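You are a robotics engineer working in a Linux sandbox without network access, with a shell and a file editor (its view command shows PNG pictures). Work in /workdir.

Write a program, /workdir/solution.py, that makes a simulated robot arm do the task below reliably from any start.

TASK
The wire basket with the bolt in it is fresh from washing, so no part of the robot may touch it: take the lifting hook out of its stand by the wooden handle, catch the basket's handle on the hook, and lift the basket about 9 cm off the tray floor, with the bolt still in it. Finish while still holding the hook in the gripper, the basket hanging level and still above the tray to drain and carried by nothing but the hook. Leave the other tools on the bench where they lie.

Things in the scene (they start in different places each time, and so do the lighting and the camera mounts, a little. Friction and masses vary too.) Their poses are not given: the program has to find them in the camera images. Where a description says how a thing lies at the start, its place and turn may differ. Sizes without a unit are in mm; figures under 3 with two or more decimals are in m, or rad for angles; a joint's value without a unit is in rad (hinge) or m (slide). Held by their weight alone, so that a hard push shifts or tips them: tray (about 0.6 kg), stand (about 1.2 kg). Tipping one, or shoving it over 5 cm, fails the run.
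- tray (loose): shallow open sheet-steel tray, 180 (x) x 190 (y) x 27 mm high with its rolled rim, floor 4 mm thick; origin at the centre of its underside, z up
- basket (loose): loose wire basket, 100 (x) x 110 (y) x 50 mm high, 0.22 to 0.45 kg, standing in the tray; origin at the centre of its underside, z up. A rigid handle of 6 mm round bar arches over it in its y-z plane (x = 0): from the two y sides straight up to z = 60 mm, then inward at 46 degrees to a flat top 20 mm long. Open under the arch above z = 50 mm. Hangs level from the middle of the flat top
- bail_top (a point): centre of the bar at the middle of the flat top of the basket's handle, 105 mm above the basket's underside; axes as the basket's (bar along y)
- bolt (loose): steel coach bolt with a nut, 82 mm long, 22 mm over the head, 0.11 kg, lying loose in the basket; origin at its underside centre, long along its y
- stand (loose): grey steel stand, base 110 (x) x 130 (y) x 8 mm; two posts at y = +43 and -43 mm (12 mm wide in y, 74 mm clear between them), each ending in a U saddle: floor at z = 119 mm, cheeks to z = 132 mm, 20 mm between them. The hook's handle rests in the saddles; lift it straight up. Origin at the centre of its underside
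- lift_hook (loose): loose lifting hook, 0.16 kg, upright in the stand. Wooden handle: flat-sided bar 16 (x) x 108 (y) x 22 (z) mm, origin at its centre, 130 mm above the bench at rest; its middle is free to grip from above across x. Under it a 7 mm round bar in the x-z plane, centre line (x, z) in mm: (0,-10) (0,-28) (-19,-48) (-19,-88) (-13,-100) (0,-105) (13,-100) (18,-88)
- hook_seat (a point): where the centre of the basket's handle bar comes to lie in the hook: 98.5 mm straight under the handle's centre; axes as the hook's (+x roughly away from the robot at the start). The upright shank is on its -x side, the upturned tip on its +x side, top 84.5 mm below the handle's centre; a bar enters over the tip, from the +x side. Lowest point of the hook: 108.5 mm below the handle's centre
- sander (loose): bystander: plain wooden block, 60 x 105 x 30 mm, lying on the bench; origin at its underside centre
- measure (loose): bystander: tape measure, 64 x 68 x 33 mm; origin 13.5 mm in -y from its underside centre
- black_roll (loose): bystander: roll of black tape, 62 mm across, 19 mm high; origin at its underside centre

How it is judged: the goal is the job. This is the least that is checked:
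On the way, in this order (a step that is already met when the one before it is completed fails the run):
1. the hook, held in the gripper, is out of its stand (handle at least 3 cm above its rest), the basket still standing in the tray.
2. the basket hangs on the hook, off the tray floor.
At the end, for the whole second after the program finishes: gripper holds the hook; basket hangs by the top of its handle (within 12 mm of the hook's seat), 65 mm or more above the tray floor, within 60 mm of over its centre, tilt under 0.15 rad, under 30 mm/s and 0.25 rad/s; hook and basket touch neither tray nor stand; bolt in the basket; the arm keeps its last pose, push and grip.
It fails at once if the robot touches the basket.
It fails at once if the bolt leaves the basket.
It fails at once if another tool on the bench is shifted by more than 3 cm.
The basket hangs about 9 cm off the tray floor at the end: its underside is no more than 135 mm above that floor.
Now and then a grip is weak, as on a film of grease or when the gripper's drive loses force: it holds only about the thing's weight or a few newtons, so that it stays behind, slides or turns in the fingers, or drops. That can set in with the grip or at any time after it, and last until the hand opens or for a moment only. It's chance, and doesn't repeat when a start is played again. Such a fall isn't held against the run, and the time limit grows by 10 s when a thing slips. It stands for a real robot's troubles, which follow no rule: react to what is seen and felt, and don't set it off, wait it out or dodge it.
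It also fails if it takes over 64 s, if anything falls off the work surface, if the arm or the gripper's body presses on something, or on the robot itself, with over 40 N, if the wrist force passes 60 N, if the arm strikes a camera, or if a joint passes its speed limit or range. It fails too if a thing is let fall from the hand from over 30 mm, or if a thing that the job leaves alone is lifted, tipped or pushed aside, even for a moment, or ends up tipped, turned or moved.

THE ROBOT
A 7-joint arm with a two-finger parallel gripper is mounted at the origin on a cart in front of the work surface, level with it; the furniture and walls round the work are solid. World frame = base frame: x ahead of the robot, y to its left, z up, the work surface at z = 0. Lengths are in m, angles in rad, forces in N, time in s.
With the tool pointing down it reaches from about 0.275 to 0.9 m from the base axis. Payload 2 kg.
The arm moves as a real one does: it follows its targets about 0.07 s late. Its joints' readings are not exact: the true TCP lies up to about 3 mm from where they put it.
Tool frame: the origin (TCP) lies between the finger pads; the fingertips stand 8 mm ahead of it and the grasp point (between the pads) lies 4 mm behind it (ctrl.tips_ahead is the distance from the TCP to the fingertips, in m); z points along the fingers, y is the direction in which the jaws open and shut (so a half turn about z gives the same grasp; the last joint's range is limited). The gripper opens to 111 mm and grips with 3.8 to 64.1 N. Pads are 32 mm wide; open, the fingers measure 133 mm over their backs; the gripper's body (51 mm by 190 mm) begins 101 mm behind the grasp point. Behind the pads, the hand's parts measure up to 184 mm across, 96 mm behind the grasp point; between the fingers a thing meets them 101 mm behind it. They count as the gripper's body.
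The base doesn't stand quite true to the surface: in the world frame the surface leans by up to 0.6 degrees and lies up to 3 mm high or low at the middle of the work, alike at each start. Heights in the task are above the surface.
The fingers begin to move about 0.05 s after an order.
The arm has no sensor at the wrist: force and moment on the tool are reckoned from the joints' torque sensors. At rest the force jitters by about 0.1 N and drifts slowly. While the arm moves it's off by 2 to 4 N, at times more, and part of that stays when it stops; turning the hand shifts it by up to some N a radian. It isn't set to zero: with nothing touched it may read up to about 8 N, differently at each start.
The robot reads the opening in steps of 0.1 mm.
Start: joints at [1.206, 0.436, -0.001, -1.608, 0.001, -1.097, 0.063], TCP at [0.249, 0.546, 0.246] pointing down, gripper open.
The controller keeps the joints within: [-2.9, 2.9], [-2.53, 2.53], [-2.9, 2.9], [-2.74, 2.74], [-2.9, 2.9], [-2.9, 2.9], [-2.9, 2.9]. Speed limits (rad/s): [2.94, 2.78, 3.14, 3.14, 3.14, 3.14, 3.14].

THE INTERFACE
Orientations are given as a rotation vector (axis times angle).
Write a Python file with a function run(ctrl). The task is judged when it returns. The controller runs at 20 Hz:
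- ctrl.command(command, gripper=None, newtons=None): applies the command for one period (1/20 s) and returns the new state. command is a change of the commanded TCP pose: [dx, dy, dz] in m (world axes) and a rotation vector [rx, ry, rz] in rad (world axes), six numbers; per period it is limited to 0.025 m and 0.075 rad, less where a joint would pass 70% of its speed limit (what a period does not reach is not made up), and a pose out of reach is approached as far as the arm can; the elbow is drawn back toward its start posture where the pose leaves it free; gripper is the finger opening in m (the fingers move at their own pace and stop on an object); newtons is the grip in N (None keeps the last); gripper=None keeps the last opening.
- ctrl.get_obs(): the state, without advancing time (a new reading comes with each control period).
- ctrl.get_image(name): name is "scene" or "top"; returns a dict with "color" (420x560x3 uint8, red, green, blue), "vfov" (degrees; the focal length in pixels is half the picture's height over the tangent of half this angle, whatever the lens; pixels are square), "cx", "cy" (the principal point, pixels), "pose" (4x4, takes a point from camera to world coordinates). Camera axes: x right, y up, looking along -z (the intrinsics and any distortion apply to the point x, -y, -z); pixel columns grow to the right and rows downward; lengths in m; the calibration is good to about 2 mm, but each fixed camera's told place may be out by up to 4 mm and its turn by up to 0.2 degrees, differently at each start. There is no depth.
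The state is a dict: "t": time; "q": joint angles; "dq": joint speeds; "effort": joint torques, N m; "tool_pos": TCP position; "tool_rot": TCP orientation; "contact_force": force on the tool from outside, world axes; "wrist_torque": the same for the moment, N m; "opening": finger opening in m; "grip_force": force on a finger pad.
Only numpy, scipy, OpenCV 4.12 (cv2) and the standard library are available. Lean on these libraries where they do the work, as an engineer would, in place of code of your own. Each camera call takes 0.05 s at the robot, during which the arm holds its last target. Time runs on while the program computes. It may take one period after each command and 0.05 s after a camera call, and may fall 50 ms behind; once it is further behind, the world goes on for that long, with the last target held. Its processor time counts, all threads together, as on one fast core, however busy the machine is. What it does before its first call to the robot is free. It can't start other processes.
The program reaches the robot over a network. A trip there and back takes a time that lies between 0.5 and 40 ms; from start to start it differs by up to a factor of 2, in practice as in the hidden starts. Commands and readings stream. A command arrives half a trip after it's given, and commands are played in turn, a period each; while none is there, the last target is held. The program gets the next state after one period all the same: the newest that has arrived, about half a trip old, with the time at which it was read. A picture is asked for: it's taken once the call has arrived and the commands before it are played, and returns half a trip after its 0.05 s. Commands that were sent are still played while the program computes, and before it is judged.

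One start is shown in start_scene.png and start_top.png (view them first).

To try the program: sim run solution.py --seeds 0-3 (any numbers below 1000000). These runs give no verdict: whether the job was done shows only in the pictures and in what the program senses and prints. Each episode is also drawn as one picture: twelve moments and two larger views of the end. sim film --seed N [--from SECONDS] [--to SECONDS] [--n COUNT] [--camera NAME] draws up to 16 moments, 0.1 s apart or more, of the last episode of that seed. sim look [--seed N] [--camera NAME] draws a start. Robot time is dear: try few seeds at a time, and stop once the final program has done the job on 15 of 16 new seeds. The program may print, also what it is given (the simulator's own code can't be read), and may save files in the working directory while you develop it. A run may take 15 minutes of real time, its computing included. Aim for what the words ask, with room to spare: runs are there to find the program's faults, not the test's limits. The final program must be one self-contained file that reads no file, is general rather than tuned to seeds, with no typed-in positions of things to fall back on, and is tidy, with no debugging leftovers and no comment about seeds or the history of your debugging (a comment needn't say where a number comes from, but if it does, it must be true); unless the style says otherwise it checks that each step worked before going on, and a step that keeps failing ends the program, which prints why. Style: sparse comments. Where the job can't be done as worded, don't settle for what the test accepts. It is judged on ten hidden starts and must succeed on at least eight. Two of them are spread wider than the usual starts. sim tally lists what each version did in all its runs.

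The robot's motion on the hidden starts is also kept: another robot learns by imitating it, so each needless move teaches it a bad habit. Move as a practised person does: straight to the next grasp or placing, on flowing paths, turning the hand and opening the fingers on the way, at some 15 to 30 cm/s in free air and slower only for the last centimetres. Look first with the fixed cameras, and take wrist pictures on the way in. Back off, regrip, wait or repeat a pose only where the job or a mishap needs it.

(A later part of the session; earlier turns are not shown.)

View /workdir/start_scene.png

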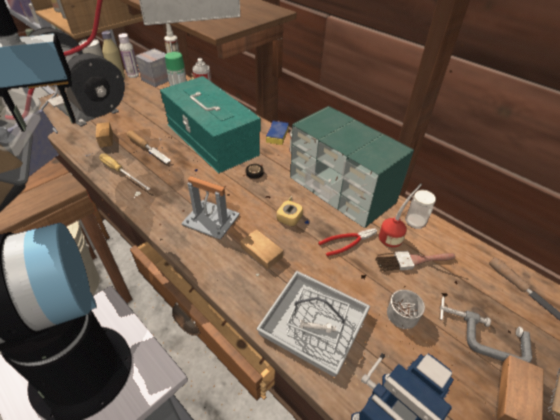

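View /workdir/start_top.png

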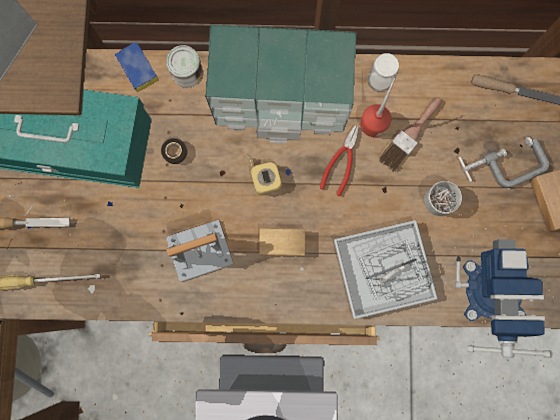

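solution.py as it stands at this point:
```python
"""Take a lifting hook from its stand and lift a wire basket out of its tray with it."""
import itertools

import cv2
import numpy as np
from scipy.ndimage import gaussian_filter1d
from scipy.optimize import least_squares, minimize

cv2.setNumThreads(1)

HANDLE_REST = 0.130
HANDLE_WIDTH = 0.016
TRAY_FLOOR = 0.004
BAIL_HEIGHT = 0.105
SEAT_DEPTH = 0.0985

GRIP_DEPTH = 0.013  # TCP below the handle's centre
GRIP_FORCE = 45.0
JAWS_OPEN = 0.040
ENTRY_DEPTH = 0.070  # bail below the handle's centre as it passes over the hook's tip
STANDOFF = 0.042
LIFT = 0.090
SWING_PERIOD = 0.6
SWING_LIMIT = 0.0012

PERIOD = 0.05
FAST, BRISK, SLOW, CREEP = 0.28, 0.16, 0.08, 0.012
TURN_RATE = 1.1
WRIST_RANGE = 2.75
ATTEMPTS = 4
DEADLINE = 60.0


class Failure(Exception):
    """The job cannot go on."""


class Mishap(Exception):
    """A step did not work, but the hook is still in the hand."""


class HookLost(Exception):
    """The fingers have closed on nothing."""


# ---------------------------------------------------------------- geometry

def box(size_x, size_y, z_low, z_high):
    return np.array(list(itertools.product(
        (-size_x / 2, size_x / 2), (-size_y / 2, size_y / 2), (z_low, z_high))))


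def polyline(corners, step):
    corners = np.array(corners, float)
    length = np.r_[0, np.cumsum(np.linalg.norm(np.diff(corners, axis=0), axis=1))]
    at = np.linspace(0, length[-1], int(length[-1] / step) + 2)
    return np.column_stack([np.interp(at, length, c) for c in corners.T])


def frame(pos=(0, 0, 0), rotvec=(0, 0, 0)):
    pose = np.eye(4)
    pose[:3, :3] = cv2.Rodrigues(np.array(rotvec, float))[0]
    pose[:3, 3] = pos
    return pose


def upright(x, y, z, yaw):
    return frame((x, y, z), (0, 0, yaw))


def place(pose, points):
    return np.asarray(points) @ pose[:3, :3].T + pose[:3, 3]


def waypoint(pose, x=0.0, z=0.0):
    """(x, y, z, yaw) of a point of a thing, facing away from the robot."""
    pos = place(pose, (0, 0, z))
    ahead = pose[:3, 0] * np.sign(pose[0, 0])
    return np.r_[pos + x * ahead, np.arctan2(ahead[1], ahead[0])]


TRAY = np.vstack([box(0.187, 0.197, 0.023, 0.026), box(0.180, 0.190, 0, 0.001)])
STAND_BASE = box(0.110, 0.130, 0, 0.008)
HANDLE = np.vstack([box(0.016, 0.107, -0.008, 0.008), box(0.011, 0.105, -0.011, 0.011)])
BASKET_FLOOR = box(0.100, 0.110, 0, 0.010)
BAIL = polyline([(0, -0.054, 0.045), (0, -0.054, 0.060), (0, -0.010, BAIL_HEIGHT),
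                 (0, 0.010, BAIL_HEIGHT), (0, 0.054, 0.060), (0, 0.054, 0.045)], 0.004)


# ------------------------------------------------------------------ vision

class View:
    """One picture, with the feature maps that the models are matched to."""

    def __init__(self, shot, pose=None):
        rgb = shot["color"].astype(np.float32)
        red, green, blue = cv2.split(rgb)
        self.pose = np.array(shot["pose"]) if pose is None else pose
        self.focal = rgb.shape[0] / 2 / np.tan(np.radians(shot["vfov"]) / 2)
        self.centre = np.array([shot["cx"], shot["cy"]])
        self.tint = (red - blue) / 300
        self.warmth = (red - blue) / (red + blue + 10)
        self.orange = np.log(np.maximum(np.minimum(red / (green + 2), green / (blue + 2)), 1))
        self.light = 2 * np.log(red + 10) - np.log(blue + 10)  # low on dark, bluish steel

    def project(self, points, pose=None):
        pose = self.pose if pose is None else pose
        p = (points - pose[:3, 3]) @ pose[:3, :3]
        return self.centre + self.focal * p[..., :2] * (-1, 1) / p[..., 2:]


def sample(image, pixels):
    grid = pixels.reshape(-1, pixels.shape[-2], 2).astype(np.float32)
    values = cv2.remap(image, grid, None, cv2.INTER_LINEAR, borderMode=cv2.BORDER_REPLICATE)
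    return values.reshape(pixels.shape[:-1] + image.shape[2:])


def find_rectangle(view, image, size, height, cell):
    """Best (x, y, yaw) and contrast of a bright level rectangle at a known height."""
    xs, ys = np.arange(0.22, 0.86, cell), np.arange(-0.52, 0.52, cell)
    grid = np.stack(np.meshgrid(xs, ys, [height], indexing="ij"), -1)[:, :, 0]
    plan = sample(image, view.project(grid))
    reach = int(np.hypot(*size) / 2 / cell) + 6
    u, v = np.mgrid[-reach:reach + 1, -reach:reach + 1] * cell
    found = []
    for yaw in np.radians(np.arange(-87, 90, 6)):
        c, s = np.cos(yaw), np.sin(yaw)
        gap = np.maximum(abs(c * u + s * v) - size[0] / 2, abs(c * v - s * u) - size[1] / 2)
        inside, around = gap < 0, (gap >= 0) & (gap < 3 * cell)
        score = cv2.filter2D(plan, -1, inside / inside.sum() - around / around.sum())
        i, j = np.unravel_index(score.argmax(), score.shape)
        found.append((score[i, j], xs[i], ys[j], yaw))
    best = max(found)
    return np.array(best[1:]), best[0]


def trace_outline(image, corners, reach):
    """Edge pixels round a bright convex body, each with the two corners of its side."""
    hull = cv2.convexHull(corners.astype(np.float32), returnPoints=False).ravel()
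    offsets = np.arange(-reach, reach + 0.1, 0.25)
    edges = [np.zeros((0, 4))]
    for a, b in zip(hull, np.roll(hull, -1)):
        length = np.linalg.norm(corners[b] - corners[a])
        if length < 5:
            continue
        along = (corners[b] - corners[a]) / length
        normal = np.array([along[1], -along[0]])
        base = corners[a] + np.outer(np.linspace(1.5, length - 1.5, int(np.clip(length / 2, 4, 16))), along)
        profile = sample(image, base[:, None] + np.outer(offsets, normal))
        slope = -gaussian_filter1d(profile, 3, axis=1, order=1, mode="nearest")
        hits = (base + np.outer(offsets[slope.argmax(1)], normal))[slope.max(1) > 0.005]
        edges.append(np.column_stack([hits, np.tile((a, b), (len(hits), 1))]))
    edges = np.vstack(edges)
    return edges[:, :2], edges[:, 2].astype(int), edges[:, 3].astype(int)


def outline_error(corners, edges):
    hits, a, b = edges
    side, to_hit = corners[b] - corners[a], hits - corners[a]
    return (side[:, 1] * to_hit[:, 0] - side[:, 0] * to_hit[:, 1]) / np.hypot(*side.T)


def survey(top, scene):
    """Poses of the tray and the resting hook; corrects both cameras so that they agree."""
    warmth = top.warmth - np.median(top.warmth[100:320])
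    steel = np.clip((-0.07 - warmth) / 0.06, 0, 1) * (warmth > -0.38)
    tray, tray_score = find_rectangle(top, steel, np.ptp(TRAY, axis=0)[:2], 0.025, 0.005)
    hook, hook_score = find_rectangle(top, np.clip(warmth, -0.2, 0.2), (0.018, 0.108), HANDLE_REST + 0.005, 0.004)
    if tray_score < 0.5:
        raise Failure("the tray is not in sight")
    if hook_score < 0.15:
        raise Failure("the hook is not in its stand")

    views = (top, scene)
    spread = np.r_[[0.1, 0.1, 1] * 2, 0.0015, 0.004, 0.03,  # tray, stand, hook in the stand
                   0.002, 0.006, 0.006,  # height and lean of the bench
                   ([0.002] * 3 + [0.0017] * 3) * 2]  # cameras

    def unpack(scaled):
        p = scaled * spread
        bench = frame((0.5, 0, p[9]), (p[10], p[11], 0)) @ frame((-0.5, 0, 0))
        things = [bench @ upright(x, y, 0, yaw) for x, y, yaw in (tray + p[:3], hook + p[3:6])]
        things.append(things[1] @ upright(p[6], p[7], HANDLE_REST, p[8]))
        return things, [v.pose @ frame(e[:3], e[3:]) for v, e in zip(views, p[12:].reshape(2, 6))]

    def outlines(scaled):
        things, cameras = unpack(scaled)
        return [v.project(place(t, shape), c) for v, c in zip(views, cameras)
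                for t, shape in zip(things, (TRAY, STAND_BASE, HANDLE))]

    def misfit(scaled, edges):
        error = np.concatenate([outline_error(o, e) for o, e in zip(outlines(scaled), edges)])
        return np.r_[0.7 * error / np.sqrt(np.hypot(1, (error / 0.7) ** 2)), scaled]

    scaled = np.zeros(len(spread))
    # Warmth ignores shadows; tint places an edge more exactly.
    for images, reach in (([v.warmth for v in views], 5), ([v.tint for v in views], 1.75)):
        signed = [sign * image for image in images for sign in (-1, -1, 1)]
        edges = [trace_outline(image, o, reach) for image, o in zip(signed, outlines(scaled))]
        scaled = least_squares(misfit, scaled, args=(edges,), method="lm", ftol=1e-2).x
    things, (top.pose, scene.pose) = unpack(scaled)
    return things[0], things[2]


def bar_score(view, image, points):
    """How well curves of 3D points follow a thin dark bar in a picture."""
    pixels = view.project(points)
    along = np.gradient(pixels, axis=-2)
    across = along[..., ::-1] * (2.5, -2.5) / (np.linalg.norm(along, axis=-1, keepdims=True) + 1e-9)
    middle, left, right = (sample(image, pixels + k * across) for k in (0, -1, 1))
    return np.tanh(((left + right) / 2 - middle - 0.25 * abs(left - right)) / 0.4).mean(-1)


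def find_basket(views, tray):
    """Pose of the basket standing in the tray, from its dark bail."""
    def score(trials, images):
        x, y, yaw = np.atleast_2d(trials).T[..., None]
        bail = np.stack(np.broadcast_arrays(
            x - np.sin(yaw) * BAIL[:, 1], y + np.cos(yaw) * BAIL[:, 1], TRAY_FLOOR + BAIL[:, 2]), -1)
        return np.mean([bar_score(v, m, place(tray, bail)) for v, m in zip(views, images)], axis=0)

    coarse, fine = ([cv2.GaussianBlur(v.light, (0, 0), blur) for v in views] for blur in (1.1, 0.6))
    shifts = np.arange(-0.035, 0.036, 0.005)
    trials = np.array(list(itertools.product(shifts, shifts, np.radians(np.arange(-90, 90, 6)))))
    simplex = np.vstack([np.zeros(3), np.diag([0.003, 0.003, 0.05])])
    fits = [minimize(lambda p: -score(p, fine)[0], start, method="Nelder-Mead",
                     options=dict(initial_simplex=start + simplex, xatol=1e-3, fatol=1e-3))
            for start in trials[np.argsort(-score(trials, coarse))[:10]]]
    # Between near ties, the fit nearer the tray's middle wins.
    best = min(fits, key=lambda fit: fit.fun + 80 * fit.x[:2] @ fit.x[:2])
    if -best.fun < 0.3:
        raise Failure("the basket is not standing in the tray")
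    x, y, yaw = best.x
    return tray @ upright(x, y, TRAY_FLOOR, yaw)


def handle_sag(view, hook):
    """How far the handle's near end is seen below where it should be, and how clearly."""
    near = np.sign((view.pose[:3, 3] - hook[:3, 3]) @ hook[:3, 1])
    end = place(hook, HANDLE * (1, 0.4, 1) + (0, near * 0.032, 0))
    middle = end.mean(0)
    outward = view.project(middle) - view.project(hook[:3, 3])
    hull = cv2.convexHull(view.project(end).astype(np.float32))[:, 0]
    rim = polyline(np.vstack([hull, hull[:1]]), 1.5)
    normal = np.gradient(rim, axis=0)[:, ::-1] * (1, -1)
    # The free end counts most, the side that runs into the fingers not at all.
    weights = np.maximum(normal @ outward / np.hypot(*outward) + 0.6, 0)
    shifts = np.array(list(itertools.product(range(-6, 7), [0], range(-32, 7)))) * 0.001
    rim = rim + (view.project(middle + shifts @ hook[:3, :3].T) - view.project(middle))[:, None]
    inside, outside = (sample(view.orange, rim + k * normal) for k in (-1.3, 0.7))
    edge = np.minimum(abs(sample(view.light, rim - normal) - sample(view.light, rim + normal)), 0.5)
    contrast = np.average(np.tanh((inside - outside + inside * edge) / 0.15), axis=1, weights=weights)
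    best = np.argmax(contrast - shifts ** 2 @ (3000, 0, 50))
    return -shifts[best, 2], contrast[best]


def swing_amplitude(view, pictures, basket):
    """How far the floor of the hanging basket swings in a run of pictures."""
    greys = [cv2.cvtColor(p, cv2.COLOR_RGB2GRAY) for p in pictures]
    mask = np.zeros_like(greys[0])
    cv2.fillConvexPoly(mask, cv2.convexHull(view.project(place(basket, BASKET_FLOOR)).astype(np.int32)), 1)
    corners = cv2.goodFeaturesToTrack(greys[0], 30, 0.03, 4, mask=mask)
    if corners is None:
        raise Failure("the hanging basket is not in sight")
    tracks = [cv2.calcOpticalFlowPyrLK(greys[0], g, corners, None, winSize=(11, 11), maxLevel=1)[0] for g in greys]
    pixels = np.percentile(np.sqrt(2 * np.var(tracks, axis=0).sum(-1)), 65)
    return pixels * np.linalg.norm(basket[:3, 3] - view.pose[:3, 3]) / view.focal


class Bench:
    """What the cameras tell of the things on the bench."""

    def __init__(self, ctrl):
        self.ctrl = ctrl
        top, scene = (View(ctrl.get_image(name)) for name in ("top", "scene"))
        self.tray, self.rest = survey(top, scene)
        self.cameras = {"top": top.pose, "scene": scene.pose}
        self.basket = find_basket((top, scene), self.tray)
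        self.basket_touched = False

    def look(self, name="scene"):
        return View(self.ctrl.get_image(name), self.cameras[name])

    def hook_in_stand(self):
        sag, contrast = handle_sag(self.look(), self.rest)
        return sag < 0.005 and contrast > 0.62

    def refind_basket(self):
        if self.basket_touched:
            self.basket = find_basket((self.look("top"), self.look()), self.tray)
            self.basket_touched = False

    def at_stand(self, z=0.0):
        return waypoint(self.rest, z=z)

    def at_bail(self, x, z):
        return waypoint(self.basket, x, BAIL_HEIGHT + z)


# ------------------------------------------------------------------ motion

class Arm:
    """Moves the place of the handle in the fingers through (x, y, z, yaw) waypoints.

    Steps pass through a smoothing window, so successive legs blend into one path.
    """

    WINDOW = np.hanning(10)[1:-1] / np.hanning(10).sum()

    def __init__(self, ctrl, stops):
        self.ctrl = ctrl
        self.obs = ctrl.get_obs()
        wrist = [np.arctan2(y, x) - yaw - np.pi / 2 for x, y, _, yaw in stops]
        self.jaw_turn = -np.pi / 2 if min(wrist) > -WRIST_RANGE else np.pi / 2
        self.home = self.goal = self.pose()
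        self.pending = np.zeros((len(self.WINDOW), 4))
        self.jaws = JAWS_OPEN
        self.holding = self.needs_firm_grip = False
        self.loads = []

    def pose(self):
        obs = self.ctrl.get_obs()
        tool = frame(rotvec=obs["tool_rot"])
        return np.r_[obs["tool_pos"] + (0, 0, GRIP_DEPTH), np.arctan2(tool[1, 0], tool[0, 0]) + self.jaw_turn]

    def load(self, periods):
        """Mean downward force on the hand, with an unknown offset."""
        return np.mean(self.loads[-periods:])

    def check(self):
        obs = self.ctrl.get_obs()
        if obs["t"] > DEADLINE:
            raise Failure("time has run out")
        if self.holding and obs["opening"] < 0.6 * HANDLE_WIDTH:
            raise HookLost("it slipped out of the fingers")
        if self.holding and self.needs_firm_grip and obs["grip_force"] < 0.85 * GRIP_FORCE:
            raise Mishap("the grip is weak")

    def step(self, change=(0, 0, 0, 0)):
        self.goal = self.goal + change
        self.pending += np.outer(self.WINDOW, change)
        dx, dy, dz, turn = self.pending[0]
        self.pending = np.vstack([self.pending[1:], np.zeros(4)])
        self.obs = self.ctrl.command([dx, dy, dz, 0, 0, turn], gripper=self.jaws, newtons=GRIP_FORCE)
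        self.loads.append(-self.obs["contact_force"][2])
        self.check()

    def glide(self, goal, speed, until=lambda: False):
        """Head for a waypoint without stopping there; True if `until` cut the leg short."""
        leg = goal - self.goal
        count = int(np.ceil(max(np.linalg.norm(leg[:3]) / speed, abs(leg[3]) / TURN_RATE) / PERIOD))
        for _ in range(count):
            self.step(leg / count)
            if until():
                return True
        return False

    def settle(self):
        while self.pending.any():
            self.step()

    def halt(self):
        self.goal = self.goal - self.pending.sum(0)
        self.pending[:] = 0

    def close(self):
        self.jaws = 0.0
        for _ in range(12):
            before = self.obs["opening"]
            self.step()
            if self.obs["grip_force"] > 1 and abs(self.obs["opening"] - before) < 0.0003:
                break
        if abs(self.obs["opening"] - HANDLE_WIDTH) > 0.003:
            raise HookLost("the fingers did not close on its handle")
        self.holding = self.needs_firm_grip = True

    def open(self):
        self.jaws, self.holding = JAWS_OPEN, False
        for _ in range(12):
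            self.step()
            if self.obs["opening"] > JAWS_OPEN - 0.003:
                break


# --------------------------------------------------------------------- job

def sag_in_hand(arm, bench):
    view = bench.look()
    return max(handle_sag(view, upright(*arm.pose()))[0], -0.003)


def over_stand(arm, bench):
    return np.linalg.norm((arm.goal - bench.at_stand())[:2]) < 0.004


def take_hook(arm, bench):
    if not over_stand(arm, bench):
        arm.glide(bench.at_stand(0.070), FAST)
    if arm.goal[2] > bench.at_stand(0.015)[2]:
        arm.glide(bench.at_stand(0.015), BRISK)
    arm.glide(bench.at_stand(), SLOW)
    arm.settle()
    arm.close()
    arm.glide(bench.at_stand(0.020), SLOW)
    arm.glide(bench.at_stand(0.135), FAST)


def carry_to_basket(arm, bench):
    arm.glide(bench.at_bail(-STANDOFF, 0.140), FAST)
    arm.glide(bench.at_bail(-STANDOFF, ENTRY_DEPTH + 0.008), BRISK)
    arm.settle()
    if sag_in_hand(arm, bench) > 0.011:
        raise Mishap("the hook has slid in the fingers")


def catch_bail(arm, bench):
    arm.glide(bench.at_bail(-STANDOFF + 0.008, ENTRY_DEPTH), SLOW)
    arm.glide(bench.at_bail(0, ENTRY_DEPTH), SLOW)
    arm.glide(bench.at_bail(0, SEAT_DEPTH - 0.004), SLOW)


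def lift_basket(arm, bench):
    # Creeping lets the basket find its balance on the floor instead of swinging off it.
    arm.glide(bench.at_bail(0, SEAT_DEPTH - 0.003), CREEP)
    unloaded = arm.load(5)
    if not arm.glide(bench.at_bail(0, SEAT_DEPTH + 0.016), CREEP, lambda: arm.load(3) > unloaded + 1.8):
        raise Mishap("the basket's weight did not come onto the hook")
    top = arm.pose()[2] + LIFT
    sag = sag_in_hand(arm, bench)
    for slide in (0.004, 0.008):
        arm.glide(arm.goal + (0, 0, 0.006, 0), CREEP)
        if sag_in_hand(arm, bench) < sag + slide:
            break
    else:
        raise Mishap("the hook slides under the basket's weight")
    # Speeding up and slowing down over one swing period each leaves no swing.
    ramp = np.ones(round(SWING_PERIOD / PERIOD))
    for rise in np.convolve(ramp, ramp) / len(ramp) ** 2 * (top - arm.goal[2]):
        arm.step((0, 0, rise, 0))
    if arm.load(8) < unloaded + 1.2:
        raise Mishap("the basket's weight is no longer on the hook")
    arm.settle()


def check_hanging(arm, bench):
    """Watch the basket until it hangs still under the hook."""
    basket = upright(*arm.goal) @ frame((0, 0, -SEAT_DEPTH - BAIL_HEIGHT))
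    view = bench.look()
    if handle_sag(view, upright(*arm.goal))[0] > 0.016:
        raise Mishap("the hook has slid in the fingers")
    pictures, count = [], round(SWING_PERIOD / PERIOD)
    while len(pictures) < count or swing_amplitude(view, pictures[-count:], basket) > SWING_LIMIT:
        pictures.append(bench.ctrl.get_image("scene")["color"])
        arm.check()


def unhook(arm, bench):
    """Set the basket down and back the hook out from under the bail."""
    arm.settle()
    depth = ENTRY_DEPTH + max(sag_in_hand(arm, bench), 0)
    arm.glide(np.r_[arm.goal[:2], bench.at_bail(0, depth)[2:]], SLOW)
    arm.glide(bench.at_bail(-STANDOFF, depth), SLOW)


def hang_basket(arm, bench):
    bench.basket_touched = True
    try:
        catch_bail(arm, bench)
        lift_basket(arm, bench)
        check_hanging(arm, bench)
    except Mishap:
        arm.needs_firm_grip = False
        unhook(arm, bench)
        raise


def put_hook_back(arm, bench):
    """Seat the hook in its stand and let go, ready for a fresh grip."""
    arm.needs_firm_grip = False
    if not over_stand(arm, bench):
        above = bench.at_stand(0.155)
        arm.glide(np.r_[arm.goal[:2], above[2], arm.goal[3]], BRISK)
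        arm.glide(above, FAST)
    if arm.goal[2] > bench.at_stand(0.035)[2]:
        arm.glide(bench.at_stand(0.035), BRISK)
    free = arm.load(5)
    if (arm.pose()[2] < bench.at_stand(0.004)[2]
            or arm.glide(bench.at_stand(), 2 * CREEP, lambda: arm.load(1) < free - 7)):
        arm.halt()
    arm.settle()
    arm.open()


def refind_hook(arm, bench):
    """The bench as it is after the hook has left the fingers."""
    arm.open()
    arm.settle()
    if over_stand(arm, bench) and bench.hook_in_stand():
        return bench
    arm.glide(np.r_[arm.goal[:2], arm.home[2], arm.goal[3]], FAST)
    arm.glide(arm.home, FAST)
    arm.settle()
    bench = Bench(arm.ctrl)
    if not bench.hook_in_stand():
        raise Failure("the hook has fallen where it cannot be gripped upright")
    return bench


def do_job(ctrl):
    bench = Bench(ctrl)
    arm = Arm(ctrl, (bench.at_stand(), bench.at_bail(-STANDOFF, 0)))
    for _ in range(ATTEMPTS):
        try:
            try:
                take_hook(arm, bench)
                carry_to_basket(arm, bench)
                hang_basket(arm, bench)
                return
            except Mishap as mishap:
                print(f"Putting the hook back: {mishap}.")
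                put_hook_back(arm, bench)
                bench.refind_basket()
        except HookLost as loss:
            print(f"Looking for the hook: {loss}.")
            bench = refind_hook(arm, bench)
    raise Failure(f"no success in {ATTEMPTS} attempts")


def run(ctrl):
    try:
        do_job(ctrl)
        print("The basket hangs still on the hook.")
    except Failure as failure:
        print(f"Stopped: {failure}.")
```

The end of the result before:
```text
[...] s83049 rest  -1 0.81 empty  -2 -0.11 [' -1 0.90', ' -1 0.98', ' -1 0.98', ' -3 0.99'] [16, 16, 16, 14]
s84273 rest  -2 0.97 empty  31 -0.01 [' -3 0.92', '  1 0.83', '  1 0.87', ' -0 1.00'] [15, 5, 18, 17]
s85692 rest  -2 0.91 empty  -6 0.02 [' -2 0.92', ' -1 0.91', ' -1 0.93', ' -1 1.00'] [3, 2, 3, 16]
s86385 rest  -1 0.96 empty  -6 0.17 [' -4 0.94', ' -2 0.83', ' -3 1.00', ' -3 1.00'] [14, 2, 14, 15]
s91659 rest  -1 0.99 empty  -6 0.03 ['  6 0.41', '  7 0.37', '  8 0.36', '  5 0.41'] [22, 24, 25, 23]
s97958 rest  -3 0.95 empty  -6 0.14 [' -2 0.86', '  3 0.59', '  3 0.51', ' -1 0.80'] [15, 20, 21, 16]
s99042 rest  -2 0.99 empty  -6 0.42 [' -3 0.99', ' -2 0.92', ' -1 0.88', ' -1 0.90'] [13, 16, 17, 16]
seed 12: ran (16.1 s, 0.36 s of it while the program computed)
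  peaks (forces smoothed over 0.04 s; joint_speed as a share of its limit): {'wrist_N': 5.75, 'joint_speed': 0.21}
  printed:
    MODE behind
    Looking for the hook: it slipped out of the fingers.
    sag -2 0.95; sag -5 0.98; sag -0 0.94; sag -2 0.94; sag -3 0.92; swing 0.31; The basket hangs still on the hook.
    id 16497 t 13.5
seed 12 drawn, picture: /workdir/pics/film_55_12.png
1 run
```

```bash
cd /workdir; sed -i 's/sag_in_hand(arm, bench) > 0.011/sag_in_hand(arm, bench) > 0.013/' solution.py; sed -n '/^class Bench/,$p' solution.py; cat solution.py wrap.py > dev2.py; sim run dev2.py --seeds 100-107 | grep -v 'drawn\|printed' | tee o.txt; python3 ev.py o.txt
```

View /workdir/a.png

```text
class Bench:
    """What the cameras tell of the things on the bench."""

    def __init__(self, ctrl):
        self.ctrl = ctrl
        top, scene = (View(ctrl.get_image(name)) for name in ("top", "scene"))
        self.tray, self.rest = survey(top, scene)
        self.cameras = {"top": top.pose, "scene": scene.pose}
        self.basket = find_basket((top, scene), self.tray)
        self.basket_touched = False

    def look(self, name="scene"):
        return View(self.ctrl.get_image(name), self.cameras[name])

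    def hook_in_stand(self):
        sag, contrast = handle_sag(self.look(), self.rest)
        return sag < 0.005 and contrast > 0.62

    def refind_basket(self):
        if self.basket_touched:
            self.basket = find_basket((self.look("top"), self.look()), self.tray)
            self.basket_touched = False

    def at_stand(self, z=0.0):
        return waypoint(self.rest, z=z)

    def at_bail(self, x, z):
        return waypoint(self.basket, x, BAIL_HEIGHT + z)


# ------------------------------------------------------------------ motion

class Arm:
    """Moves the place of the handle in the fingers through (x, y, z, yaw) waypoints.

    Steps pass through a smoothing window, so successive legs blend into one path.
    """

    WINDOW = np.hanning(10)[1:-1] / np.hanning(10).sum()

    def __init__(self, ctrl, stops):
        self.ctrl = ctrl
        self.obs = ctrl.get_obs()
        wrist = [np.arctan2(y, x) - yaw - np.pi / 2 for x, y, _, yaw in stops]
        self.jaw_turn = -np.pi / 2 if min(wrist) > -WRIST_RANGE else np.pi / 2
        self.home = self.goal = self.pose()
        self.pending = np.zeros((len(self.WINDOW), 4))
        self.jaws = JAWS_OPEN
        self.holding = self.needs_firm_grip = False
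        self.loads = []

    def pose(self):
        obs = self.ctrl.get_obs()
        tool = frame(rotvec=obs["tool_rot"])
        return np.r_[obs["tool_pos"] + (0, 0, GRIP_DEPTH), np.arctan2(tool[1, 0], tool[0, 0]) + self.jaw_turn]

    def load(self, periods):
        """Mean downward force on the hand, with an unknown offset."""
        return np.mean(self.loads[-periods:])

    def check(self):
        obs = self.ctrl.get_obs()
        if obs["t"] > DEADLINE:
            raise Failure("time has run out")
        if self.holding and obs["opening"] < 0.6 * HANDLE_WIDTH:
            raise HookLost("it slipped out of the fingers")
        if self.holding and self.needs_firm_grip and obs["grip_force"] < 0.85 * GRIP_FORCE:
            raise Mishap("the grip is weak")

    def step(self, change=(0, 0, 0, 0)):
        self.goal = self.goal + change
        self.pending += np.outer(self.WINDOW, change)
        dx, dy, dz, turn = self.pending[0]
        self.pending = np.vstack([self.pending[1:], np.zeros(4)])
        self.obs = self.ctrl.command([dx, dy, dz, 0, 0, turn], gripper=self.jaws, newtons=GRIP_FORCE)
        self.loads.append(-self.obs["contact_force"][2])
        self.check()

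    def glide(self, goal, speed, until=lambda: False):
        """Head for a waypoint without stopping there; True if `until` cut the leg short."""
        leg = goal - self.goal
        count = int(np.ceil(max(np.linalg.norm(leg[:3]) / speed, abs(leg[3]) / TURN_RATE) / PERIOD))
        for _ in range(count):
            self.step(leg / count)
            if until():
                return True
        return False

    def settle(self):
        while self.pending.any():
            self.step()

    def halt(self):
        self.goal = self.goal - self.pending.sum(0)
        self.pending[:] = 0

    def close(self):
        self.jaws = 0.0
        for _ in range(12):
            before = self.obs["opening"]
            self.step()
            if self.obs["grip_force"] > 1 and abs(self.obs["opening"] - before) < 0.0003:
                break
        if abs(self.obs["opening"] - HANDLE_WIDTH) > 0.003:
            raise HookLost("the fingers did not close on its handle")
        self.holding = self.needs_firm_grip = True

    def open(self):
        self.jaws, self.holding = JAWS_OPEN, False
        for _ in range(12):
            self.step()
            if self.obs["opening"] > JAWS_OPEN - 0.003:
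                break


# --------------------------------------------------------------------- job

def sag_in_hand(arm, bench):
    view = bench.look()
    return max(handle_sag(view, upright(*arm.pose()))[0], -0.003)


def over_stand(arm, bench):
    return np.linalg.norm((arm.goal - bench.at_stand())[:2]) < 0.004


def take_hook(arm, bench):
    if not over_stand(arm, bench):
        arm.glide(bench.at_stand(0.070), FAST)
    if arm.goal[2] > bench.at_stand(0.015)[2]:
        arm.glide(bench.at_stand(0.015), BRISK)
    arm.glide(bench.at_stand(), SLOW)
    arm.settle()
    arm.close()
    arm.glide(bench.at_stand(0.020), SLOW)
    arm.glide(bench.at_stand(0.135), FAST)


def carry_to_basket(arm, bench):
    arm.glide(bench.at_bail(-STANDOFF, 0.140), FAST)
    arm.glide(bench.at_bail(-STANDOFF, ENTRY_DEPTH + 0.008), BRISK)
    arm.settle()
    if sag_in_hand(arm, bench) > 0.013:
        raise Mishap("the hook has slid in the fingers")


def catch_bail(arm, bench):
    arm.glide(bench.at_bail(-STANDOFF + 0.008, ENTRY_DEPTH), SLOW)
    arm.glide(bench.at_bail(0, ENTRY_DEPTH), SLOW)
    arm.glide(bench.at_bail(0, SEAT_DEPTH - 0.004), SLOW)


def lift_basket(arm, bench):
    # Creeping lets the basket find its balance on the floor instead of swinging off it.
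    arm.glide(bench.at_bail(0, SEAT_DEPTH - 0.003), CREEP)
    unloaded = arm.load(5)
    if not arm.glide(bench.at_bail(0, SEAT_DEPTH + 0.016), CREEP, lambda: arm.load(3) > unloaded + 1.8):
        raise Mishap("the basket's weight did not come onto the hook")
    top = arm.pose()[2] + LIFT
    sag = sag_in_hand(arm, bench)
    for slide in (0.004, 0.008):
        arm.glide(arm.goal + (0, 0, 0.006, 0), CREEP)
        if sag_in_hand(arm, bench) < sag + slide:
            break
    else:
        raise Mishap("the hook slides under the basket's weight")
    # Speeding up and slowing down over one swing period each leaves no swing.
    ramp = np.ones(round(SWING_PERIOD / PERIOD))
    for rise in np.convolve(ramp, ramp) / len(ramp) ** 2 * (top - arm.goal[2]):
        arm.step((0, 0, rise, 0))
    if arm.load(8) < unloaded + 1.2:
        raise Mishap("the basket's weight is no longer on the hook")
    arm.settle()


def check_hanging(arm, bench):
    """Watch the basket until it hangs still under the hook."""
    basket = upright(*arm.goal) @ frame((0, 0, -SEAT_DEPTH - BAIL_HEIGHT))
    view = bench.look()
    if handle_sag(view, upright(*arm.goal))[0] > 0.016:
        raise Mishap("the hook has slid in the fingers")
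    pictures, count = [], round(SWING_PERIOD / PERIOD)
    while len(pictures) < count or swing_amplitude(view, pictures[-count:], basket) > SWING_LIMIT:
        pictures.append(bench.ctrl.get_image("scene")["color"])
        arm.check()


def unhook(arm, bench):
    """Set the basket down and back the hook out from under the bail."""
    arm.settle()
    depth = ENTRY_DEPTH + max(sag_in_hand(arm, bench), 0)
    arm.glide(np.r_[arm.goal[:2], bench.at_bail(0, depth)[2:]], SLOW)
    arm.glide(bench.at_bail(-STANDOFF, depth), SLOW)


def hang_basket(arm, bench):
    bench.basket_touched = True
    try:
        catch_bail(arm, bench)
        lift_basket(arm, bench)
        check_hanging(arm, bench)
    except Mishap:
        arm.needs_firm_grip = False
        unhook(arm, bench)
        raise


def put_hook_back(arm, bench):
    """Seat the hook in its stand and let go, ready for a fresh grip."""
    arm.needs_firm_grip = False
    if not over_stand(arm, bench):
        above = bench.at_stand(0.155)
        arm.glide(np.r_[arm.goal[:2], above[2], arm.goal[3]], BRISK)
        arm.glide(above, FAST)
    if arm.goal[2] > bench.at_stand(0.035)[2]:
        arm.glide(bench.at_stand(0.035), BRISK)
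    free = arm.load(5)
    if (arm.pose()[2] < bench.at_stand(0.004)[2]
            or arm.glide(bench.at_stand(), 2 * CREEP, lambda: arm.load(1) < free - 7)):
        arm.halt()
    arm.settle()
    arm.open()


def refind_hook(arm, bench):
    """The bench as it is after the hook has left the fingers."""
    arm.open()
    arm.settle()
    if over_stand(arm, bench) and bench.hook_in_stand():
        return bench
    arm.glide(np.r_[arm.goal[:2], arm.home[2], arm.goal[3]], FAST)
    arm.glide(arm.home, FAST)
    arm.settle()
    bench = Bench(arm.ctrl)
    if not bench.hook_in_stand():
        raise Failure("the hook has fallen where it cannot be gripped upright")
    return bench


def do_job(ctrl):
    bench = Bench(ctrl)
    arm = Arm(ctrl, (bench.at_stand(), bench.at_bail(-STANDOFF, 0)))
    for _ in range(ATTEMPTS):
        try:
            try:
                take_hook(arm, bench)
                carry_to_basket(arm, bench)
                hang_basket(arm, bench)
                return
            except Mishap as mishap:
                print(f"Putting the hook back: {mishap}.")
                put_hook_back(arm, bench)
                bench.refind_basket()
        except HookLost as loss:
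            print(f"Looking for the hook: {loss}.")
            bench = refind_hook(arm, bench)
    raise Failure(f"no success in {ATTEMPTS} attempts")


def run(ctrl):
    try:
        do_job(ctrl)
        print("The basket hangs still on the hook.")
    except Failure as failure:
        print(f"Stopped: {failure}.")
seed 100: ran (13.94 s, 0.42 s of it while the program computed)
  peaks (forces smoothed over 0.04 s; joint_speed as a share of its limit): {'wrist_N': 5.54, 'joint_speed': 0.36}
    sag -2 0.95; sag -2 0.94; sag -1 0.93; sag -0 0.96; swing 0.97; The basket hangs still on the hook.
    id 84511 t 11.3
seed 101: ran (13.1 s, 0.43 s of it while the program computed)
  peaks (forces smoothed over 0.04 s; joint_speed as a share of its limit): {'wrist_N': 7.14, 'joint_speed': 0.25}
    sag -5 0.98; sag -2 0.93; sag -2 0.92; sag -2 0.90; swing 1.00; The basket hangs still on the hook.
    id 10804 t 10.4
seed 102: ran (14.97 s, 0.48 s of it while the program computed)
  peaks (forces smoothed over 0.04 s; joint_speed as a share of its limit): {'wrist_N': 6.37, 'joint_speed': 0.31}
    sag -1 0.95; sag -2 0.92; sag -0 0.93; sag -1 1.00; swing 0.71; The basket hangs still on the hook.
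    id 52419 t 12.3
seed 103: ran (39.04 s, 0.43 s of it while the program computed)
  peaks (forces smoothed over 0.04 s; joint_speed as a share of its limit): {'wrist_N': 9.9, 'joint_speed': 0.28}
    sag 15 0.95; Putting the hook back: the hook has slid in the fingers.
    sag 15 0.95; Putting the hook back: the hook has slid in the fingers.
    sag 15 0.95; Putting the hook back: the hook has slid in the fingers.
    sag 15 0.94; Putting the hook back: the hook has slid in the fingers.
    Stopped: no success in 4 attempts.
    id 63859 t 36.4
seed 104: ran (14.5 s, 0.38 s of it while the program computed)
  peaks (forces smoothed over 0.04 s; joint_speed as a share of its limit): {'wrist_N': 7.1, 'joint_speed': 0.31}
    sag -0 0.97; sag 3 0.82; sag 4 0.83; sag 4 0.86; swing 0.65; The basket hangs still on the hook.
    id 57539 t 11.9
seed 105: ran (15.62 s, 0.42 s of it while the program computed)
  peaks (forces smoothed over 0.04 s; joint_speed as a share of its limit): {'wrist_N': 6.69, 'joint_speed': 0.29}
    Putting the hook back: the grip is weak.
    sag -2 0.78; sag -2 0.73; sag -2 0.73; sag -3 0.91; swing 0.51; The basket hangs still on the hook.
    id 56604 t 12.9
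seed 106: ran (13.15 s, 0.39 s of it while the program computed)
  peaks (forces smoothed over 0.04 s; joint_speed as a share of its limit): {'wrist_N': 5.57, 'joint_speed': 0.29}
    sag -3 0.88; sag -3 0.82; sag -2 0.85; sag -0 0.88; swing 0.90; The basket hangs still on the hook.
    id 66443 t 10.5
seed 107: ran (14.13 s, 0.37 s of it while the program computed)
  peaks (forces smoothed over 0.04 s; joint_speed as a share of its limit): {'wrist_N': 6.54, 'joint_speed': 0.34}
    sag -1 0.99; sag 1 1.00; sag 1 1.00; sag 1 1.00; swing 0.96; The basket hangs still on the hook.
    id 70073 t 11.5
8 run
84511 swing mm 0.54 off [1.1 0.7 0.2] rpy [-0.05 -0.02  0.01] tilt 0.06 height 92 fit 0.82 open 0.015738 grip 45
10804 swing mm 0.51 off [-1.5 -0.2 -0.8] rpy [ 0.   -0.04  0.01] tilt 0.04 height 89 fit 1.13 open 0.015738 grip 45
52419 swing mm 0.51 off [ 1.3 -0.7 -0.5] rpy [-0.   -0.03 -0.  ] tilt 0.03 height 89 fit 0.39 open 0.015738 grip 45
63859 swing mm 0.06 off [-3.2  1.7 -1.2] rpy [-0.09 -0.01  0.  ] tilt 0.09 height -77 fit -0.04 open 0.040015999999999996 grip 0
57539 swing mm 0.59 off [-2.4  0.1 -0.8] rpy [-0.06  0.01 -0.02] tilt 0.06 height 90 fit 0.83 open 0.015738 grip 45
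56604 swing mm 0.44 off [1.5 0.6 0.7] rpy [ 0.   -0.02  0.01] tilt 0.02 height 91 fit 0.71 open 0.015738 grip 45
66443 swing mm 0.57 off [-3.3  0.1 -1.2] rpy [ 0.03 -0.03  0.01] tilt 0.05 height 88 fit 1.05 open 0.015738 grip 45
70073 swing mm 0.72 off [ 1.2 -2.  -2.4] rpy [-0.01 -0.04 -0.01] tilt 0.04 height 89 fit 0.54 open 0.015738 grip 45
```

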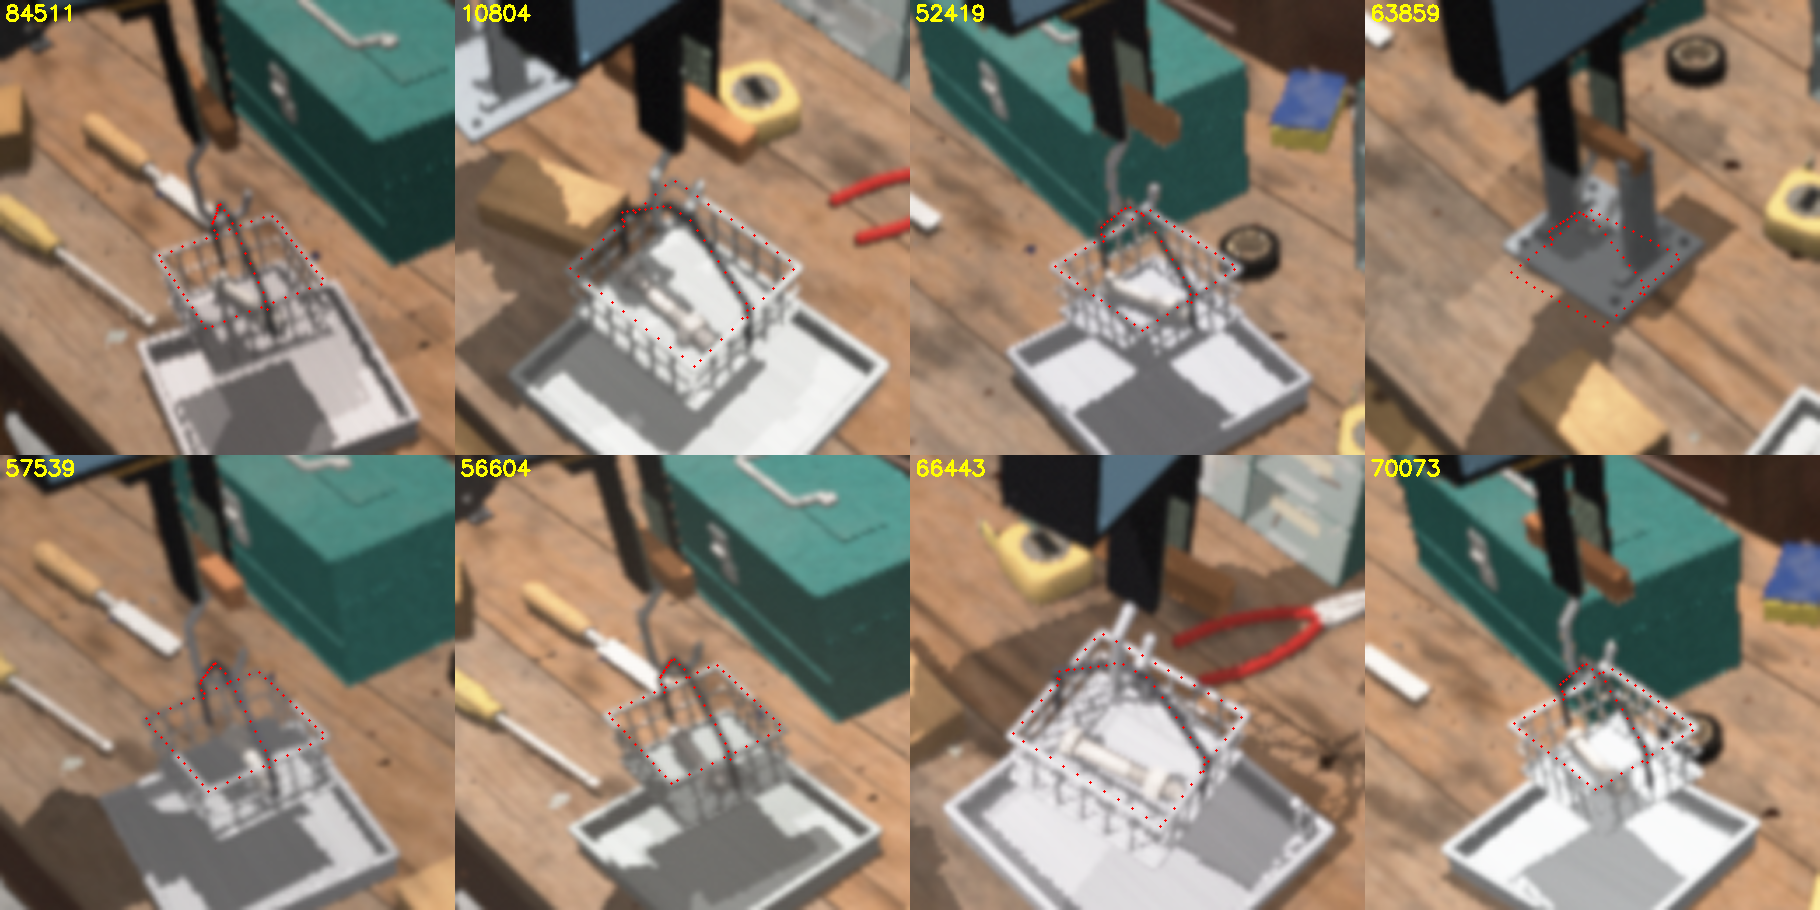

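```bash
cd /workdir; cat > t7.py <<'E'
import pickle,glob
from solution import *
log,S,n=pickle.load(open(f'data/s63859.pkl','rb'))
V=[View(s[1]) for s in S[:2]]; told=[v.pose for v in V]; T,H=survey(*V); row=[]
print(waypoint(T),waypoint(H),[(np.linalg.inv(a)@v.pose).round(4) for a,v in zip(told,V)]); B=find_basket(V,T)
o=S[2][2]; t=frame(rotvec=o['tool_rot']); P=upright(*(o['tool_pos']+[0,0,GRIP_DEPTH]),np.arctan2(t[1,0],t[0,0])-np.pi/2)
for j,Q,sh in ((0,H,HANDLE),(1,H,HANDLE),(2,P,HANDLE),(1,T,TRAY)):
    v=V[min(j,1)]; c=v.project(Q[:3,3])
    im=cv2.resize(cv2.getRectSubPix(S[j][1]['color'],(110,110),tuple(c)),None,fx=4,fy=4,interpolation=cv2.INTER_CUBIC)
    cv2.polylines(im,[cv2.convexHull(((v.project(place(Q,sh))-c)*4+220).astype(np.int32))],True,(0,255,0)); row.append(im)
cv2.imwrite('a.png',np.hstack(row)[...,::-1])
E
python3 t7.py
```

View /workdir/a.png

```text
[ 0.43257943 -0.21616018 -0.00075628  0.21502647] [0.50378047 0.12715092 0.12990129 0.12967947] [array([[ 1.0e+00,  5.0e-04, -4.0e-04,  4.0e-04],
       [-5.0e-04,  1.0e+00,  1.2e-03, -1.2e-03],
       [ 4.0e-04, -1.2e-03,  1.0e+00,  2.0e-04],
       [ 0.0e+00,  0.0e+00,  0.0e+00,  1.0e+00]]), array([[ 1.e+00, -4.e-04, -1.e-04,  6.e-04],
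       [ 4.e-04,  1.e+00, -6.e-04,  1.e-03],
       [ 1.e-04,  6.e-04,  1.e+00, -5.e-04],
       [ 0.e+00,  0.e+00,  0.e+00,  1.e+00]])]
```

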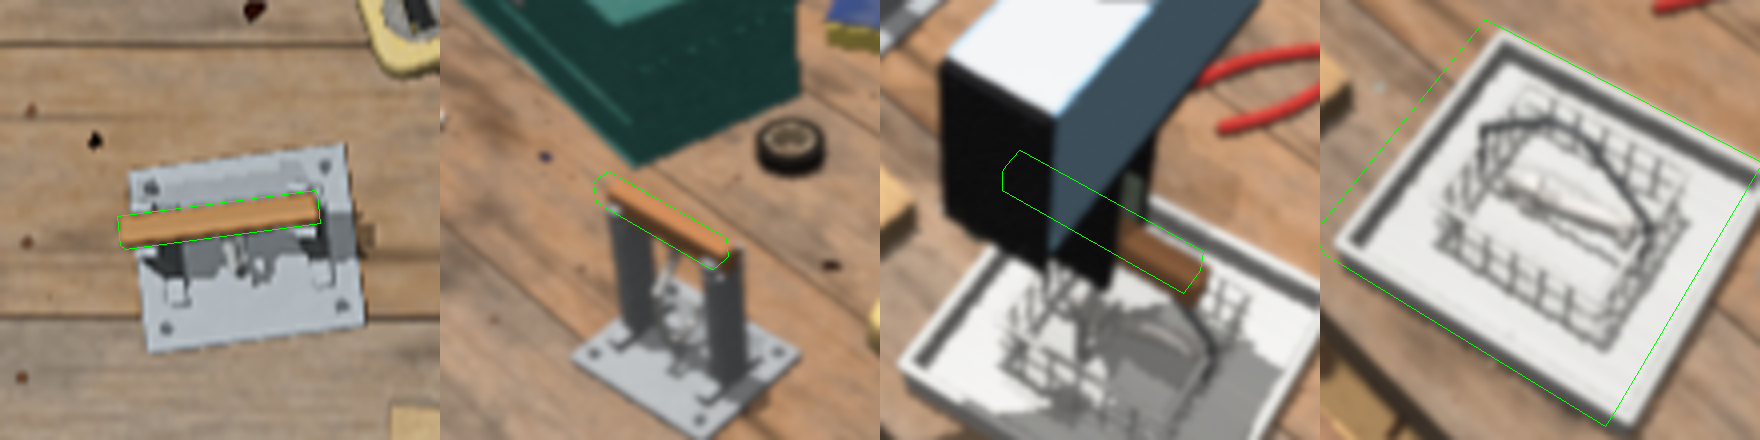

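```bash
cd /workdir; cp solution.py old.py; python3 - <<'E'
s=open('solution.py').read()
def rep(a,b):
    global s
    assert a in s,a
    s=s.replace(a,b)
a=s.index("    def misfit("); b=s.index("    things, (top.pose")
s=s[:a]+'''    def errors(scaled, edges):
        return np.concatenate([outline_error(o, e) for o, e in zip(outlines(scaled), edges)])

    def misfit(scaled, edges, tolerance):
        error = errors(scaled, edges)
        return np.r_[error / np.sqrt(np.hypot(1, error / tolerance)), scaled]

    scaled = np.zeros(len(spread))
    # Warmth ignores shadows; tint places an edge more exactly.
    warmths, tints = [v.warmth for v in views], [v.tint for v in views]
    for images, reach, tolerance in ((warmths, 7, 1.0), (warmths, 3, 0.5), (tints, 1.75, 0.3)):
        signed = [sign * image for image in images for sign in (-1, -1, 1)]
        edges = [trace_outline(image, o, reach) for image, o in zip(signed, outlines(scaled))]
        scaled = least_squares(misfit, scaled, args=(edges, tolerance), method="lm", ftol=1e-3).x
    if np.mean(abs(errors(scaled, edges)) < 1) < 0.6:
        raise Failure("the cameras do not agree on the tray and the stand")
'''+s[b:]
open('solution.py','w').write(s)
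E
cat > t10.py <<'E'
import pickle,glob,time,old
from solution import *
np.set_printoptions(linewidth=220,suppress=True,legacy='1.25')
rng=np.random.default_rng(0); seen=set()
for f in sorted(glob.glob('data/[crs]*.pkl')):
    if f[6:] in seen: continue
    seen.add(f[6:]); D=pickle.load(open(f,'rb'))
    I=[D['top'],D['scene']] if f[5]=='c' else D[1][0][2:] if f[5]=='r' else [s[1] for s in D[1][:2]]
    def go(V,sv=survey):
        T,H=sv(*V); B=find_basket(V,T); return T,H,B
    t=time.process_time(); V=[View(i) for i in I]; T,H,B=go(V); t=time.process_time()-t
    _,H0,B0=go([View(i) for i in I],old.survey); E=[]
    for j in range(4):
        u=lambda:(lambda x:x/np.linalg.norm(x))(rng.normal(size=3))
        _,H1,B1=go([View(i,v.pose@frame(.006*u(),.0045*u())) for i,v in zip(I,V)]); E.append(np.linalg.norm(((B1-H1)-(B-H))[:3,3])*1e3)
    print(f[5:11],'%.2fs'%t,'trayyaw %.2f'%waypoint(T)[3],'vs old',((H-H0)[:3,3]*1e3).round(1),((B-B0)[:3,3]*1e3).round(1),'rel err',np.round(E,1),((np.linalg.inv(T)@B)[:2,3]*1e3).round())
E
OMP_NUM_THREADS=1 python3 t10.py; python3 t7.py >/dev/null
```

View /workdir/a.png

```text
c23591 0.37s trayyaw -0.25 vs old [ 0.4 -0.1  0.2] [-0.1 -0.7 -0. ] rel err [2.  0.4 1.5 2. ] [0. 7.]
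c23708 0.36s trayyaw 0.17 vs old [-0.6  0.1  0.4] [ 0.  -0.3 -0.1] rel err [0.3 0.8 1.  1.1] [-2. -1.]
c24077 0.40s trayyaw -0.16 vs old [-0.4 -0.1  0.2] [ 0.  -0.  -0.1] rel err [1.1 1.3 1.5 0.8] [-1. -4.]
c46842 0.35s trayyaw -0.07 vs old [-0.1  0.1  0.2] [-0.4 -0.8  0.2] rel err [1.1 1.  0.2 0.5] [-9. -9.]
c4703. 0.36s trayyaw 0.05 vs old [ 0. -0.  0.] [-0.1  0.1  0.1] rel err [1.1 0.8 1.6 0.5] [-9. -3.]
c49664 0.36s trayyaw -0.25 vs old [-0.2 -0.2  0.2] [-0.1 -0.4  0.3] rel err [0.9 1.7 2.  2.1] [ 3. -0.]
c49788 0.37s trayyaw 0.17 vs old [ 0.1  0.1 -0.1] [0.1 0.  0.1] rel err [1.4 1.  1.6 1. ] [-2. -7.]
c5678. 0.38s trayyaw 0.27 vs old [-0.1  0.1 -0.1] [-0.  0.  0.] rel err [2.1 1.4 2.5 1.5] [-11.   5.]
c60174 0.38s trayyaw -0.13 vs old [ 1.5  4.1 -0.1] [-0.  -0.3 -0.3] rel err [0.6 1.  1.1 1.1] [11.  3.]
c81605 0.36s trayyaw -0.28 vs old [-0.9 -2.2  0.3] [ 0.3  0.3 -0.2] rel err [1.4 3.1 2.  2. ] [ 3. -5.]
c83049 0.37s trayyaw -0.29 vs old [ 0.   0.  -0.1] [-0.  -0.3  0.3] rel err [1.3 0.7 1.1 1.2] [10.  9.]
c84636 0.37s trayyaw -0.21 vs old [0.  0.1 0.1] [ 0.1 -0.1 -0.2] rel err [1.4 3.1 2.7 1.9] [10.  7.]
r16497 0.41s trayyaw -0.19 vs old [0.1 0.1 0.1] [-0.1 -0.1  0.2] rel err [1.6 1.9 1.2 1. ] [  8. -13.]
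r486.p 0.39s trayyaw -0.26 vs old [-0.2 -0.1  0.1] [-0.   0.4  0. ] rel err [1.8 2.8 1.1 2.1] [10. 10.]
r49351 0.39s trayyaw -0.09 vs old [0.  0.2 0.1] [ 0.   0.  -0.1] rel err [1.6 1.7 2.7 0.3] [ 7. -8.]
r61920 0.37s trayyaw 0.22 vs old [-0. -0.  0.] [-0.  -0.1  0. ] rel err [1.5 1.4 1.2 0.5] [2. 5.]
r79791 0.36s trayyaw -0.08 vs old [0.1 0.1 0.1] [-0.1 -0.2  0.2] rel err [0.4 1.2 1.  0.9] [-13.  -9.]
r85692 0.37s trayyaw -0.27 vs old [ 0.1 -0.1 -0.2] [0.1 0.1 0.1] rel err [2.9 1.3 2.3 1.6] [11.  5.]
r99042 0.36s trayyaw -0.14 vs old [-0.1 -0.1  0.1] [-0.2 -0.1  0.2] rel err [2.4 0.8 1.3 0.9] [11. -6.]
r99884 0.38s trayyaw -0.11 vs old [ 0.  -0.  -0.1] [-0.  -0.1  0.1] rel err [1.3 2.  1.2 2.5] [10.  3.]
s10804 0.38s trayyaw 0.06 vs old [ 0.1 -0.1  0.1] [-0.1 -0.  -0. ] rel err [2.  0.2 2.2 0.3] [-7.  7.]
s20486 0.37s trayyaw -0.08 vs old [ 0.   0.2 -0. ] [-0.   0.1 -0.1] rel err [2.8 2.  1.6 2. ] [-8.  4.]
s22113 0.39s trayyaw -0.28 vs old [-0.1  0.1  0.1] [-0.1 -0.3  0.3] rel err [0.7 1.8 1.1 1.1] [ 7. -6.]
s32015 0.35s trayyaw -0.23 vs old [-0. -0.  0.] [-0.1 -0.1  0.2] rel err [0.8 1.5 1.5 1.8] [-2. -5.]
s33050 0.36s trayyaw 0.09 vs old [-0.   0.1 -0. ] [-0.1  0.1 -0.1] rel err [1.9 1.5 1.6 1.5] [1. 1.]
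s3991. 0.36s trayyaw 0.13 vs old [ 0. -0.  0.] [ 0.1 -0.1  0. ] rel err [1.  1.8 1.3 0.9] [-8. -0.]
s52419 0.35s trayyaw -0.12 vs old [-0.2  0.   0.1] [-0.3 -0.4  0.4] rel err [1.9 1.9 2.2 1.4] [-7. -9.]
s56604 0.36s trayyaw 0.00 vs old [-0.  -1.   0.1] [-0.1 -0.5  0.4] rel err [2.5 1.2 2.  1.8] [-6.  1.]
s57539 0.35s trayyaw -0.22 vs old [0.1 0.1 0. ] [ 0.   0.  -0.1] rel err [1.9 1.6 0.8 0.8] [  8. -15.]
s60157 0.36s trayyaw 0.01 vs old [-0.1 -0.1  0.1] [-0.1  0.   0.2] rel err [1.1 3.5 2.  1.9] [-1.  4.]
s63859 0.39s trayyaw 0.22 vs old [ 1.2 -6.2 -0.2] [-0.4  4.2 -0.7] rel err [1.6 2.1 1.9 2.2] [-2. -2.]
s66443 0.37s trayyaw -0.02 vs old [-0.1 -0.3  0.2] [-0.   0.   0.1] rel err [2.8 2.  1.8 1.7] [-10.   2.]
s70073 0.37s trayyaw 0.14 vs old [0.1 0.1 0.1] [ 0.1  0.1 -0. ] rel err [1.8 0.7 0.4 1. ] [ 7. -6.]
s71498 0.37s trayyaw 0.22 vs old [-0. -0.  0.] [0.1 0.1 0.1] rel err [0.8 0.7 1.2 1.6] [ 8. -8.]
s72917 0.38s trayyaw 0.06 vs old [0.  0.2 0.1] [ 0.1 -0.   0. ] rel err [2.4 1.5 0.7 2.2] [ 2. -7.]
s84273 0.37s trayyaw -0.14 vs old [ 0.1 -0.1 -0.3] [ 0.1  0.1 -0. ] rel err [1.3 1.6 1.9 1.2] [-7.  6.]
s84511 0.39s trayyaw -0.28 vs old [-0.   0.2  0.1] [-0.1 -0.1  0.1] rel err [2.2 2.3 0.7 1.4] [-7.  9.]
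s86385 0.36s trayyaw -0.25 vs old [0.1 0.1 0.1] [-0.  -0.2  0.2] rel err [1.1 0.6 1.6 1.8] [ 4. -8.]
s91659 0.38s trayyaw 0.01 vs old [-0.   0.4 -0.1] [ 0.  -0.1 -0. ] rel err [0.8 3.2 2.  1.3] [7. 4.]
s97958 0.40s trayyaw -0.02 vs old [-0.  -0.2  0.1] [-0.1  0.   0.2] rel err [1.2 1.5 2.  1.8] [-5.  1.]
```

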